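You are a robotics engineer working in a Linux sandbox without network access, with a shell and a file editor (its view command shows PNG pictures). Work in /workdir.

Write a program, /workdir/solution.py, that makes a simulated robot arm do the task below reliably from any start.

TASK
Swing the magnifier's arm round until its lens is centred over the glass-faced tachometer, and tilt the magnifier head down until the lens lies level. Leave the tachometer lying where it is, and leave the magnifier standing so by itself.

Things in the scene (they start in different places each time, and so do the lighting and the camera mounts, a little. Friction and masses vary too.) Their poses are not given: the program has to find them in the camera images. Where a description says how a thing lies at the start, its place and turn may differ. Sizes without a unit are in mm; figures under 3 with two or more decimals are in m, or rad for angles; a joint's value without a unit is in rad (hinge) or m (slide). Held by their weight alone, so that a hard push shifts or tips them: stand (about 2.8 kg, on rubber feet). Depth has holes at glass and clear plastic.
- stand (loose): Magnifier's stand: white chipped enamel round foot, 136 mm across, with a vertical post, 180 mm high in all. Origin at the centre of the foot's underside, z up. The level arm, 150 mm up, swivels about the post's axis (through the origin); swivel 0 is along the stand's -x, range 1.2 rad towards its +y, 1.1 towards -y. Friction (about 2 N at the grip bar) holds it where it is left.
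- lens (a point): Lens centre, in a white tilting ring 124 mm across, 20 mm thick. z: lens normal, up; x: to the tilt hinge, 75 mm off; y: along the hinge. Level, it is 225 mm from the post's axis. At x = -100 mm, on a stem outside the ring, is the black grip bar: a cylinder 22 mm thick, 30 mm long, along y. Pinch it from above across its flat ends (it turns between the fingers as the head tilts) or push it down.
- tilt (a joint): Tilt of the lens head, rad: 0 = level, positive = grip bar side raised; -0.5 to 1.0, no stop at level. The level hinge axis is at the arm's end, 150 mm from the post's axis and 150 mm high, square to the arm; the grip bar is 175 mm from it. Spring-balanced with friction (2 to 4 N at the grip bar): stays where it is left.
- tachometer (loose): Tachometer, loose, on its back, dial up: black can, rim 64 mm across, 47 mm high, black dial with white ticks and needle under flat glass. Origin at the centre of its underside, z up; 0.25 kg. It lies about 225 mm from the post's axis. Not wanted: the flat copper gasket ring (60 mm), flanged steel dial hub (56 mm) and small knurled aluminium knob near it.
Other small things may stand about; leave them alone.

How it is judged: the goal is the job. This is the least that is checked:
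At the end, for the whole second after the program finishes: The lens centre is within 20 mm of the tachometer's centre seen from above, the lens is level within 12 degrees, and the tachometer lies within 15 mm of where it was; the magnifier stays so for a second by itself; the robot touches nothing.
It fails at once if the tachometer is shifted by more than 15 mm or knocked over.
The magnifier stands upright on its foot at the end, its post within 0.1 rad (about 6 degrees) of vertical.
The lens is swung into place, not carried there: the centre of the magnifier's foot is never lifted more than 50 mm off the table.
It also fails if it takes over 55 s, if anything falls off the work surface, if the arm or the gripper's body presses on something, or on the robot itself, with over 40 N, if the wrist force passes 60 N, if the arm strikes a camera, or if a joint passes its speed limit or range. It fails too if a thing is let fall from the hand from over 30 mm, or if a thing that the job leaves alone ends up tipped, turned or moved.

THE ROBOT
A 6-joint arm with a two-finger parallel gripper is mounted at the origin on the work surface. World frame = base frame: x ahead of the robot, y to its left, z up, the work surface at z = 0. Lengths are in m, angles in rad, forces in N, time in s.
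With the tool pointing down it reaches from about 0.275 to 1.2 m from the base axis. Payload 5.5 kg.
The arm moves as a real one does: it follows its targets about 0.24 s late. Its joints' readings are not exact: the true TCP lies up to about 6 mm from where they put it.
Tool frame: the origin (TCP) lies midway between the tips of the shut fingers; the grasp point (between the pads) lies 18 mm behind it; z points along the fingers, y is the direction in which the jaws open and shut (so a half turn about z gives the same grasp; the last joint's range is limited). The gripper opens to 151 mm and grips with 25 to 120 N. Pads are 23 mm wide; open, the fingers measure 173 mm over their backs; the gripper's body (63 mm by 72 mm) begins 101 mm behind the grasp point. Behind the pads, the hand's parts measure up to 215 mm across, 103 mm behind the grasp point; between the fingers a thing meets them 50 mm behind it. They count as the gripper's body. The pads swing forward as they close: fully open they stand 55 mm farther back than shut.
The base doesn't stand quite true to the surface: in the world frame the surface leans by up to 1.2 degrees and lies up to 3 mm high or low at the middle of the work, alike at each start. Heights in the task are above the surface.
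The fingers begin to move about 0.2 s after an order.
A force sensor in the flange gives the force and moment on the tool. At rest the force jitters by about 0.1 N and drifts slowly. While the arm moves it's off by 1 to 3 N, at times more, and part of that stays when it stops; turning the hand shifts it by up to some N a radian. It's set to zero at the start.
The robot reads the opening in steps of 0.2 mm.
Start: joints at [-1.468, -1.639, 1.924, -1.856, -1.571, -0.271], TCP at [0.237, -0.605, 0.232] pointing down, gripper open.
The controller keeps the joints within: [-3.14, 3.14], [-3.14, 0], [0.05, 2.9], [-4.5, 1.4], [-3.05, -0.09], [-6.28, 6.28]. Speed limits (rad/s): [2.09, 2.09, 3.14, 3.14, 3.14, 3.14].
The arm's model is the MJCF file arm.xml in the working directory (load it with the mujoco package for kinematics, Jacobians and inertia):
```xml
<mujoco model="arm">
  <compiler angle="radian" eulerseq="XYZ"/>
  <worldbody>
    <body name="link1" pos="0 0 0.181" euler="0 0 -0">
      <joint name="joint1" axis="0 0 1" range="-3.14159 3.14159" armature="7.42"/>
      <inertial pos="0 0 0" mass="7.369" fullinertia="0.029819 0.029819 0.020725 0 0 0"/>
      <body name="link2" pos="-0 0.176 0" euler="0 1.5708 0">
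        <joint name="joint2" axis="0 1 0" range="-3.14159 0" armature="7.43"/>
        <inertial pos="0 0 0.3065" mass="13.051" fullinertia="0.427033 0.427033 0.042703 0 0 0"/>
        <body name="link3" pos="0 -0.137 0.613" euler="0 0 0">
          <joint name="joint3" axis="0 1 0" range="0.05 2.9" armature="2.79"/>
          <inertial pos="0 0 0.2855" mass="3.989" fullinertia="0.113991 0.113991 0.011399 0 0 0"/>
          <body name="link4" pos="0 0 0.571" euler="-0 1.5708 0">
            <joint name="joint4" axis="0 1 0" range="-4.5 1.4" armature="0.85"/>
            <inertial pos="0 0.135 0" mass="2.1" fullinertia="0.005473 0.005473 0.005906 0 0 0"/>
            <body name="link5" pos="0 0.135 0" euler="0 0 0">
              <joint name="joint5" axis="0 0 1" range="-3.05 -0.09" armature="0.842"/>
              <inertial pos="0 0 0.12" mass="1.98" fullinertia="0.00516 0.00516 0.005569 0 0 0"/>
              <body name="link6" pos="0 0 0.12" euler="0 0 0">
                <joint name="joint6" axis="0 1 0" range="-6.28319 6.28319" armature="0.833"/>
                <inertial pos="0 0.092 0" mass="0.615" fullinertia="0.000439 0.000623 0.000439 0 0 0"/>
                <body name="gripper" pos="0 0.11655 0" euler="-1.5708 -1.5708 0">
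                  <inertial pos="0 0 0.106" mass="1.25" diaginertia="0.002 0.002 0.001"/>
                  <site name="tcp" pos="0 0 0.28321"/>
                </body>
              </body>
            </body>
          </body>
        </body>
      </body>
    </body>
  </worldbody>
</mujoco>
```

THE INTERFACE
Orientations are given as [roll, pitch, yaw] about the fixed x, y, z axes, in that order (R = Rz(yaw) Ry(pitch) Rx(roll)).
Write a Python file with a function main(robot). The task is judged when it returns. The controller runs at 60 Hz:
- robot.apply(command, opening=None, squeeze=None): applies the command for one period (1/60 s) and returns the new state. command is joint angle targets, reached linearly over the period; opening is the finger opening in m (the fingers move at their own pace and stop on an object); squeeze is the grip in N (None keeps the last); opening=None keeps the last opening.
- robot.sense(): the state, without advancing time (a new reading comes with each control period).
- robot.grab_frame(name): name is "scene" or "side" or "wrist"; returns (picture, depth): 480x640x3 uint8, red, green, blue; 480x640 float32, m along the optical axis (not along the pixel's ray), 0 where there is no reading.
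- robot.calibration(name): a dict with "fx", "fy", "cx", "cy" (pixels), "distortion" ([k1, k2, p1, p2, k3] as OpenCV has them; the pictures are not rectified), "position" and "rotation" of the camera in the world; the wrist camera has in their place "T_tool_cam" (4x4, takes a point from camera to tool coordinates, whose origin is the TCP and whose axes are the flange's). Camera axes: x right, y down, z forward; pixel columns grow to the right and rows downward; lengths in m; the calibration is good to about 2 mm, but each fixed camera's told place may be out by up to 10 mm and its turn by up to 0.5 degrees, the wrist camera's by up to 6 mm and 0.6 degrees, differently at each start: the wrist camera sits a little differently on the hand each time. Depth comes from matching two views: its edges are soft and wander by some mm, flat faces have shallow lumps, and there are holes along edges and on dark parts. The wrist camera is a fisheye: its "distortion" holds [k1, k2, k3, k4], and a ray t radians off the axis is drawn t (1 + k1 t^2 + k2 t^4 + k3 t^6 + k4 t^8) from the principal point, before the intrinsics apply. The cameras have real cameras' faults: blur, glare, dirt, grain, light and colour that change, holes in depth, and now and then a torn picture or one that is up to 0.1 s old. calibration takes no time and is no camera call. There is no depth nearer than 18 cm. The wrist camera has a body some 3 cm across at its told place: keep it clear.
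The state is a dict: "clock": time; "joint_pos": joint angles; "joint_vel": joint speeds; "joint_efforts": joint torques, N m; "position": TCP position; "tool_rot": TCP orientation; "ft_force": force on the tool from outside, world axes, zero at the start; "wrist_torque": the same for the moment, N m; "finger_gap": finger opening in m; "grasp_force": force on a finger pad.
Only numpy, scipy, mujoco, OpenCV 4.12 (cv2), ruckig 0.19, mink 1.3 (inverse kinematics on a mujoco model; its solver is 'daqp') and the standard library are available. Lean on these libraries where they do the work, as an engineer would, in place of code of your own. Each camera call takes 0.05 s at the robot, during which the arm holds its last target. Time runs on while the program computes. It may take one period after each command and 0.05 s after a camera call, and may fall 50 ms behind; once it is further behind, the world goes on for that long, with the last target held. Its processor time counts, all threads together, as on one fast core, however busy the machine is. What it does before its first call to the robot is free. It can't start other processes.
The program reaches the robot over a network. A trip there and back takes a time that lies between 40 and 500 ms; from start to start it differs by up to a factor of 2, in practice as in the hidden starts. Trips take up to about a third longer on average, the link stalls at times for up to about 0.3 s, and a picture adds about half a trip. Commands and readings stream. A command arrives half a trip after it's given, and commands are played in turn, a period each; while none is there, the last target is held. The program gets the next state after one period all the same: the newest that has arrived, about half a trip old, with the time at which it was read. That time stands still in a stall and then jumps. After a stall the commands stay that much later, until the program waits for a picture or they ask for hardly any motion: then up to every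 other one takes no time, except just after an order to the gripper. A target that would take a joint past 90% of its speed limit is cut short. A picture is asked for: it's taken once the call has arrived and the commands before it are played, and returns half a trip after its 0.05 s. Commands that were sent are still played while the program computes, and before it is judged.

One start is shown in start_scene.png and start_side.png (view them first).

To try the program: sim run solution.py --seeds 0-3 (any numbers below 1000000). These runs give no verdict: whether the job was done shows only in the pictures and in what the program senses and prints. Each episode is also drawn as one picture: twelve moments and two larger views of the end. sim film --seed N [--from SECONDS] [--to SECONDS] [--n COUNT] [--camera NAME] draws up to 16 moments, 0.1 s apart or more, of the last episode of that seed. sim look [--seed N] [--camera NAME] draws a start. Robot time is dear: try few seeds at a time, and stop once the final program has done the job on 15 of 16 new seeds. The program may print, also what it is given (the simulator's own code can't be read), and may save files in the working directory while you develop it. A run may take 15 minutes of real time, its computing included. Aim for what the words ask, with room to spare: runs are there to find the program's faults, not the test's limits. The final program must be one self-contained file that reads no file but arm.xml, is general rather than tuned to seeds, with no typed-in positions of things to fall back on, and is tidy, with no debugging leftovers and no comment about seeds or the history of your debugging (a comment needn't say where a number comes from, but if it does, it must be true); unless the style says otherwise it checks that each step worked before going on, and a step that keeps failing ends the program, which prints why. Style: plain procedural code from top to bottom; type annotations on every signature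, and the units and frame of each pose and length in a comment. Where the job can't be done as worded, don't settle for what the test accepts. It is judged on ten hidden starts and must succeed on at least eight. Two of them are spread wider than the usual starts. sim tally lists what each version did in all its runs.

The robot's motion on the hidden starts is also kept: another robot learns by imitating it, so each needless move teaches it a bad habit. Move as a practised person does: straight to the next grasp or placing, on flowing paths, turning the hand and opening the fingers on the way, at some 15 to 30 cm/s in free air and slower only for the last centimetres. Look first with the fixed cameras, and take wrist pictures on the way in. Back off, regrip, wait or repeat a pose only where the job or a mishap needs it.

View /workdir/start_scene.png

View /workdir/start_side.png

```bash
cd /workdir; ls -la; sim --help; sim run --help; sim look --help; sim film --help; nproc; python -V
```

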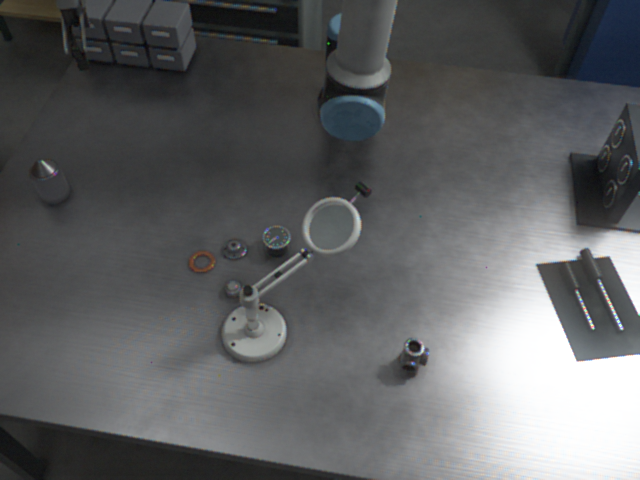

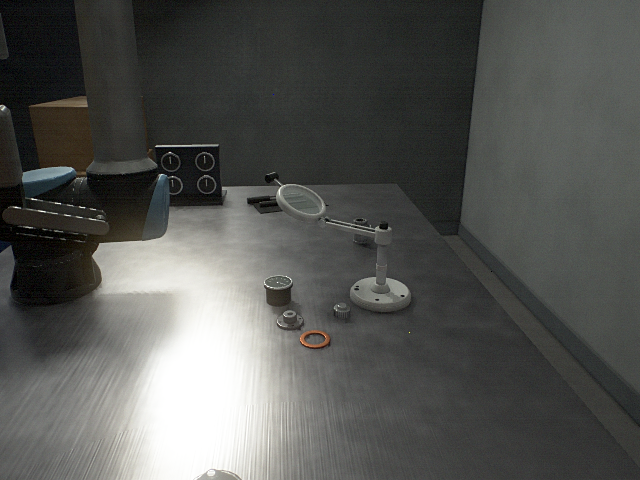

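```text
total 808
drwxr-xr-x  3 agent agent   4096 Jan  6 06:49 .
drwxr-xr-x 23 root  root    4096 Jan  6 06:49 ..
-rw-r--r--  1 agent agent   1917 Jan  1  1970 arm.xml
drwxr-xr-x  2 agent agent   4096 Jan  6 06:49 pics
-rw-r--r--  1 agent agent 331072 Jan  1  1970 start_scene.png
-rw-r--r--  1 agent agent 478384 Jan  1  1970 start_side.png
usage: sim [-h] {run,look,film,tally} ...

positional arguments:
  {run,look,film,tally}

options:
  -h, --help            show this help message and exit
usage: sim run [-h] [--seeds SEEDS] [--film] program

positional arguments:
  program

options:
  -h, --help     show this help message and exit
  --seeds SEEDS
  --film
usage: sim look [-h] [--seed SEED] [--camera CAMERA]

options:
  -h, --help       show this help message and exit
  --seed SEED
  --camera CAMERA
usage: sim film [-h] [--seed SEED] [--from START] [--to STOP] [--n N]
                [--camera CAMERA]

options:
  -h, --help       show this help message and exit
  --seed SEED
  --from START
  --to STOP
  --n N
  --camera CAMERA
4
Python 3.13.15
```

```bash
cd /workdir; for s in 1 2 3 4 5 6; do sim look --seed $s; done; ls pics; sim tally
```

```text
picture: /workdir/pics/look_1.png
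picture: /workdir/pics/look_2.png
picture: /workdir/pics/look_3.png
picture: /workdir/pics/look_4.png
picture: /workdir/pics/look_5.png
picture: /workdir/pics/look_6.png
look_1.png
look_2.png
look_3.png
look_4.png
look_5.png
look_6.png
no runs yet
```

```bash
cd /workdir; python -c "
import cv2,numpy as np
a=[cv2.imread(f'pics/look_{i}.png') for i in range(1,7)]
print(a[0].shape)
cv2.imwrite('m.png',np.vstack([np.hstack(a[:3]),np.hstack(a[3:])]))"
```

View /workdir/m.png

```text
(480, 640, 3)
```

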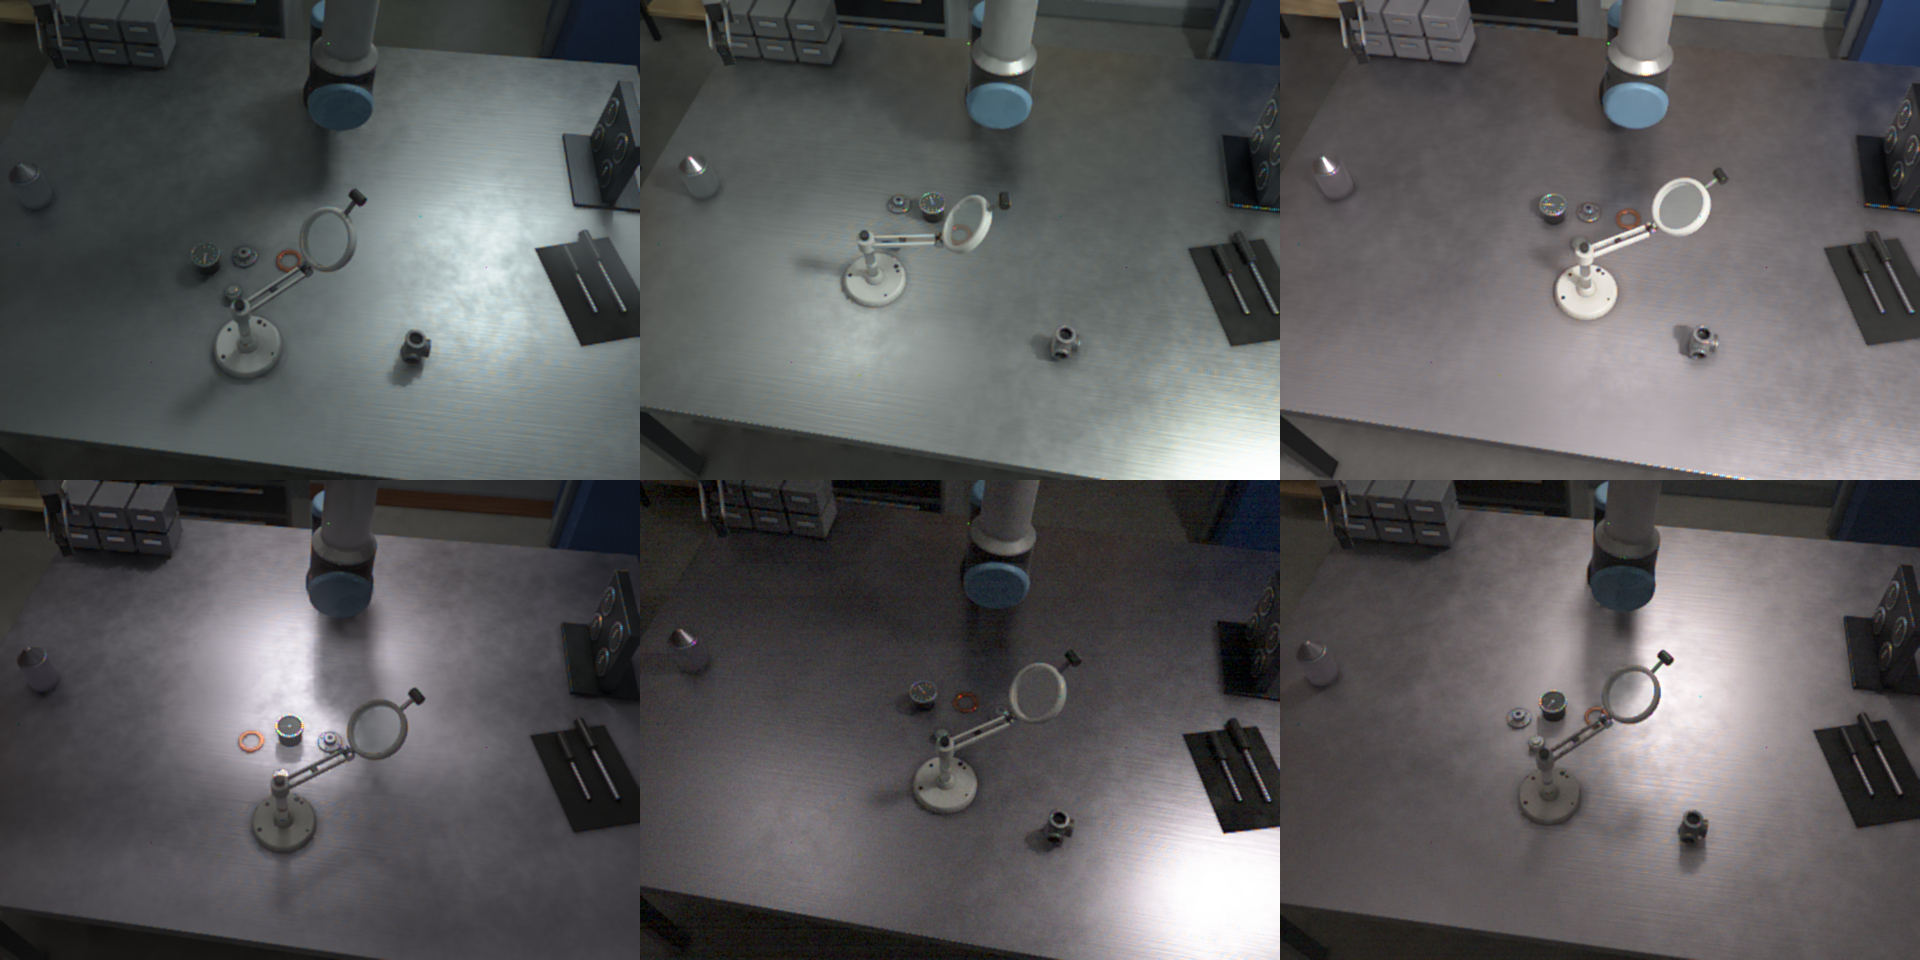

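```bash
cd /workdir; mkdir -p data; cat > grab.py <<'E'
import pickle,time,numpy as np,os
def main(robot):
    d={'state':robot.sense()}
    for n in ('scene','side','wrist'):
        d[n]={'cal':robot.calibration(n),'f':[]}
        for k in range(3 if n!='wrist' else 1):
            d[n]['f'].append(robot.grab_frame(n)); print(n,robot.sense()['clock'])
    i=len(os.listdir('data'))
    pickle.dump(d,open(f'data/g{time.time_ns()}.pkl','wb'))
    print(d['state'],[d[n]['cal'] for n in ('scene','side','wrist')])
E
sim run grab.py --seeds 0-7 | cut -c1-300 | head -120; ls data
```

```text
seed 0: ran (2.43 s)
  peaks (forces smoothed over 0.04 s; joint_speed as a share of its limit): {'wrist_N': 0.04, 'joint_speed': 0.0}
  printed:
    scene 0.125
    scene 0.2667
    scene 0.45
    side 0.6167
    side 0.775
    side 0.9333
    wrist 1.0917
    {'clock': 0.0, 'joint_pos': array([-1.46800178, -1.63870079,  1.92420326, -1.8562993 , -1.57079973,
           -0.27100483]), 'joint_vel': array([ 4.11177063e-04, -1.80492578e-04, -5.86888961e-04, -3.28863286e-04,
           -7.64784846e-04,  5.64032644e-05]), 'joint_efforts': array([-2.85929392e-01, -3.99585305e+01, -4.72309867e+01, -4.54084481e+00,
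           -9.92216890e-03,  7.27864392e-03]), 'position': array([ 0.23734632, -0.60513217,  0.2320091 ]), 'tool_rot': array([ 3.14158924e+00,  4.25034734e-07, -1.19699695e+00]), 'ft_force': array([0., 0., 0.]), 'wrist_torque': array([-4.46164073e-05, -6.27767104e-04,  3.79742850e-04]), 'grasp_force
             8.68624780e-02],
           [ 9.99998504e-01,  2.18491501e-04, -1.71598189e-03,
            -6.18091078e-03],
           [ 1.69559330e-03, -3.20208315e-01,  9.47345639e-01,
            -2.22328368e-01],
           [ 0.00000000e+00,  0.00000000e+00,  0.00000000e+00,
             1.00000000e+00]])}]
seed 1: ran (2.09 s)
  peaks (forces smoothed over 0.04 s; joint_speed as a share of its limit): {'wrist_N': 0.04, 'joint_speed': 0.0}
  printed:
    scene 0.1
    scene 0.2083
    scene 0.325
    side 0.4417
    side 0.55
    side 0.6667
    wrist 0.775
    {'clock': 0.0, 'joint_pos': array([-1.46799961, -1.6386988 ,  1.92420024, -1.85630146, -1.57079912,
           -0.2709991 ]), 'joint_vel': array([-1.72367623e-04,  2.30865728e-04, -4.62428940e-04, -1.27793933e-05,
            8.59037866e-04,  7.92702650e-04]), 'joint_efforts': array([-2.82021916e-01, -3.99821590e+01, -4.72220685e+01, -4.53816886e+00,
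            9.98945971e-03,  1.68508917e-02]), 'position': array([ 0.23734815, -0.60513427,  0.23201014]), 'tool_rot': array([ 3.14158897e+00, -2.81840302e-06, -1.19700051e+00]), 'ft_force': array([0., 0., 0.]), 'wrist_torque': array([0.00727618, 0.00485051, 0.00274174]), 'grasp_force': 0.0, 'finger
             8.68629906e-02],
           [ 9.99998504e-01,  2.18491501e-04, -1.71598189e-03,
            -6.18587561e-03],
           [ 1.69559330e-03, -3.20208315e-01,  9.47345639e-01,
            -2.22328361e-01],
           [ 0.00000000e+00,  0.00000000e+00,  0.00000000e+00,
             1.00000000e+00]])}]
seed 2: ran (2.11 s)
  peaks (forces smoothed over 0.04 s; joint_speed as a share of its limit): {'wrist_N': 0.04, 'joint_speed': 0.0}
  printed:
    scene 0.1
    scene 0.2167
    scene 0.3333
    side 0.4417
    side 0.55
    side 0.675
    wrist 0.7833
    {'clock': 0.0, 'joint_pos': array([-1.46799669, -1.63869873,  1.92420163, -1.85629951, -1.57080148,
           -0.27099736]), 'joint_vel': array([-0.0002776 , -0.00029599,  0.00079479,  0.00032681,  0.00045015,
           -0.00056409]), 'joint_efforts': array([-2.85864661e-01, -3.99980423e+01, -4.72316909e+01, -4.54120402e+00,
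           -8.28715707e-03, -1.29086179e-02]), 'position': array([ 0.23734882, -0.60513213,  0.23200893]), 'tool_rot': array([ 3.14158762e+00,  1.11420639e-06, -1.19699933e+00]), 'ft_force': array([0., 0., 0.]), 'wrist_torque': array([-0.0001117 ,  0.00105707,  0.00079713]), 'grasp_force': 0.0, 'fin
             8.68610008e-02],
           [ 9.99998504e-01,  2.18491501e-04, -1.71598189e-03,
            -6.19762328e-03],
           [ 1.69559330e-03, -3.20208315e-01,  9.47345639e-01,
            -2.22325702e-01],
           [ 0.00000000e+00,  0.00000000e+00,  0.00000000e+00,
             1.00000000e+00]])}]
seed 3: ran (2.09 s)
  peaks (forces smoothed over 0.04 s; joint_speed as a share of its limit): {'wrist_N': 0.04, 'joint_speed': 0.0}
  printed:
    scene 0.0917
    scene 0.2083
    scene 0.3167
    side 0.4333
    side 0.55
    side 0.6583
    wrist 0.775
    {'clock': 0.0, 'joint_pos': array([-1.46799879, -1.63869912,  1.92419947, -1.85629975, -1.5707962 ,
           -0.27100024]), 'joint_vel': array([-0.00041657,  0.00050373,  0.00035052,  0.00049478, -0.00022787,
           -0.00036592]), 'joint_efforts': array([-3.00945928e-01, -4.00247279e+01, -4.72357503e+01, -4.52098853e+00,
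            2.15795863e-04, -2.51297382e-03]), 'position': array([ 0.23734977, -0.60513369,  0.23201065]), 'tool_rot': array([ 3.14159195e+00, -2.99975100e-06, -1.19699855e+00]), 'ft_force': array([0., 0., 0.]), 'wrist_torque': array([-0.00572813,  0.00089718,  0.0043667 ]), 'grasp_force': 0.0, 'fin
             8.68634016e-02],
           [ 9.99998504e-01,  2.18491501e-04, -1.71598189e-03,
            -6.18608993e-03],
           [ 1.69559330e-03, -3.20208315e-01,  9.47345639e-01,
            -2.22328696e-01],
           [ 0.00000000e+00,  0.00000000e+00,  0.00000000e+00,
             1.00000000e+00]])}]
seed 4: ran (2.13 s)
  peaks (forces smoothed over 0.04 s; joint_speed as a share of its limit): {'wrist_N': 0.04, 'joint_speed': 0.0}
  printed:
    scene 0.1
    scene 0.2167
    scene 0.325
    side 0.45
    side 0.5583
    side 0.6833
    wrist 0.8
    {'clock': 0.0, 'joint_pos': array([-1.4679991 , -1.63869871,  1.92420102, -1.85629801, -1.57079867,
           -0.27100039]), 'joint_vel': array([-1.03026188e-04,  2.81935167e-04,  1.81452837e-05, -3.54328439e-04,
           -4.50644788e-04,  2.57132872e-04]), 'joint_efforts': array([-2.89007101e-01, -4.00120231e+01, -4.72358310e+01, -4.53405839e+00,
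           -2.44017370e-02, -9.78933060e-03]), 'position': array([ 0.23734845, -0.60513233,  0.23200914]), 'tool_rot': array([ 3.14159057e+00,  1.22592072e-06, -1.19699871e+00]), 'ft_force': array([0., 0., 0.]), 'wrist_torque': array([ 0.00101613, -0.00190049,  0.00889338]), 'grasp_force': 0.0, 'fin
             8.68631515e-02],
           [ 9.99998504e-01,  2.18491501e-04, -1.71598189e-03,
            -6.18395945e-03],
           [ 1.69559330e-03, -3.20208315e-01,  9.47345639e-01,
            -2.22328669e-01],
           [ 0.00000000e+00,  0.00000000e+00,  0.00000000e+00,
             1.00000000e+00]])}]
seed 5: ran (2.42 s)
  peaks (forces smoothed over 0.04 s; joint_speed as a share of its limit): {'wrist_N': 0.04, 'joint_speed': 0.0}
  printed:
    scene 0.125
    scene 0.2833
    scene 0.4333
    side 0.6
    side 0.7583
    side 0.9167
    wrist 1.0833
    {'clock': 0.0, 'joint_pos': array([-1.46799863, -1.63870101,  1.92420046, -1.85630306, -1.57079825,
           -0.27100311]), 'joint_vel': array([ 2.18500830e-04,  9.72695285e-04, -1.53233507e-04, -7.30827453e-04,
            1.98911406e-04,  4.31353847e-05]), 'joint_efforts': array([-2.87224767e-01, -4.00450481e+01, -4.72538791e+01, -4.52575330e+00,
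           -2.92379327e-02,  8.45999622e-03]), 'position': array([ 0.23734913, -0.60513441,  0.23201157]), 'tool_rot': array([ 3.14158885e+00, -6.50630313e-06, -1.19699552e+00]), 'ft_force': array([0., 0., 0.]), 'wrist_torque': array([-0.0085589 , -0.00301026, -0.00073019]), 'grasp_force': 0.0, 'fin
             8.68609473e-02],
g1799218193439281591.pkl
g1799218193522540958.pkl
g1799218193968329171.pkl
g1799218194309733318.pkl
g1799218198948234231.pkl
g1799218198963141563.pkl
g1799218199641671508.pkl
g1799218200692088075.pkl
```

```bash
cd /workdir; cat > v.py <<'E'
import pickle,glob,cv2,numpy as np
np.set_printoptions(precision=4,suppress=True)
F=sorted(glob.glob('data/g*.pkl'))
D=[pickle.load(open(f,'rb')) for f in F]
for n in ('scene','side','wrist'):
    print(D[0][n]['cal']);print(D[1][n]['cal'])
print(D[0]['state'])
def hm(d,n,k=0):
    c=d[n]['cal'];rgb,dep=d[n]['f'][k]
    K=np.array([[c['fx'],0,c['cx']],[0,c['fy'],c['cy']],[0,0,1]])
    u,v=np.meshgrid(np.arange(640),np.arange(480))
    xy=cv2.undistortPoints(np.stack([u,v],-1).reshape(-1,1,2).astype(float),K,np.array(c['distortion'])).reshape(480,640,2)
    P=np.dstack([xy,np.ones((480,640))])*dep[...,None]
    W=P@np.array(c['rotation']).T+c['position']
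    im=cv2.applyColorMap(np.clip((W[...,2]+.02)/.3*255,0,255).astype(np.uint8),cv2.COLORMAP_TURBO);im[dep==0]=0
    return rgb[...,::-1],im
for n,sl in (('scene',np.s_[150:390,160:480]),('side',np.s_[140:380,180:500])):
    rows=[]
    for d in D[:6]:
        a,b=hm(d,n);rows.append(np.vstack([cv2.resize(x[sl],None,fx=2,fy=2,interpolation=cv2.INTER_NEAREST) for x in (a,b)]))
    cv2.imwrite(n+'.png',np.vstack([np.hstack(rows[:3]),np.hstack(rows[3:])]))
cv2.imwrite('w.png',D[0]['wrist']['f'][0][0][...,::-1])
E
python v.py
```

View /workdir/scene.png

View /workdir/side.png

View /workdir/w.png

```text
{'fx': 612.0666666666666, 'fy': 611.2933333333333, 'cx': 318.9666666666667, 'cy': 246.05999999999997, 'distortion': array([0., 0., 0., 0., 0.]), 'position': array([1.3306, 0.1212, 1.1542]), 'rotation': array([-2.5292,  0.003 ,  1.7308])}
{'fx': 612.0666666666666, 'fy': 611.2933333333333, 'cx': 318.9666666666667, 'cy': 246.05999999999997, 'distortion': array([0., 0., 0., 0., 0.]), 'position': array([1.3312, 0.1066, 1.1556]), 'rotation': array([-2.5318,  0.0005,  1.7229])}
{'fx': 489.59, 'fy': 489.59, 'cx': 316.41, 'cy': 217.19, 'distortion': array([0., 0., 0., 0., 0.]), 'position': array([ 0.5284, -1.0584,  0.5476]), 'rotation': array([-1.9417, -0.0163, -0.0876])}
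{'fx': 489.59, 'fy': 489.59, 'cx': 316.41, 'cy': 217.19, 'distortion': array([0., 0., 0., 0., 0.]), 'position': array([ 0.5109, -1.0508,  0.5128]), 'rotation': array([-1.9107, -0.0127, -0.086 ])}
{'fx': 298.97600000000006, 'fy': 299.072, 'cx': 319.93600000000004, 'cy': 232.49200000000002, 'distortion': array([-0.0225, -0.0009,  0.0005, -0.0008]), 'T_tool_cam': array([[-0.0003, -0.9473, -0.3202,  0.0869],
       [ 1.    ,  0.0002, -0.0017, -0.0062],
       [ 0.0017, -0.3202,  0.9473, -0.2223],
       [ 0.    ,  0.    ,  0.    ,  1.    ]])}
{'fx': 298.97600000000006, 'fy': 299.072, 'cx': 319.93600000000004, 'cy': 232.49200000000002, 'distortion': array([-0.0225, -0.0009,  0.0005, -0.0008]), 'T_tool_cam': array([[-0.0003, -0.9473, -0.3202,  0.0869],
       [ 1.    ,  0.0002, -0.0017, -0.0062],
       [ 0.0017, -0.3202,  0.9473, -0.2223],
       [ 0.    ,  0.    ,  0.    ,  1.    ]])}
{'clock': 0.0, 'joint_pos': array([-1.468 , -1.6387,  1.9242, -1.8563, -1.5708, -0.271 ]), 'joint_vel': array([-0.0003, -0.0003,  0.0008,  0.0003,  0.0005, -0.0006]), 'joint_efforts': array([ -0.2859, -39.998 , -47.2317,  -4.5412,  -0.0083,  -0.0129]), 'position': array([ 0.2373, -0.6051,  0.232 ]), 'tool_rot': array([ 3.1416,  0.    , -1.197 ]), 'ft_force': array([0., 0., 0.]), 'wrist_torque': array([-0.0001,  0.0011,  0.0008]), 'grasp_force': 0.0, 'finger_gap': 0.150792}
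Traceback (most recent call last):
  File "/workdir/v.py", line 20, in <module>
    a,b=hm(d,n);rows.append(np.vstack([cv2.resize(x[sl],None,fx=2,fy=2,interpolation=cv2.INTER_NEAREST) for x in (a,b)]))
        ~~^^^^^
  File "/workdir/v.py", line 14, in hm
    W=P@np.array(c['rotation']).T+c['position']
      ~~~~~~~~~~~~~~~~~~~~~~~~~~~^~~~~~~~~~~~~~
ValueError: operands could not be broadcast together with shapes (480,640) (3,)
```

```text
The path /workdir/scene.png does not exist. Please provide a valid path.
```

```text
The path /workdir/side.png does not exist. Please provide a valid path.
```

```text
The path /workdir/w.png does not exist. Please provide a valid path.
```

```bash
cd /workdir; sed -i "s/np.array(c\['rotation'\]).T/Rot.from_euler('xyz',c['rotation']).as_matrix().T/; 1a from scipy.spatial.transform import Rotation as Rot" v.py; python v.py >/dev/null
```

View /workdir/scene.png

View /workdir/side.png

View /workdir/w.png

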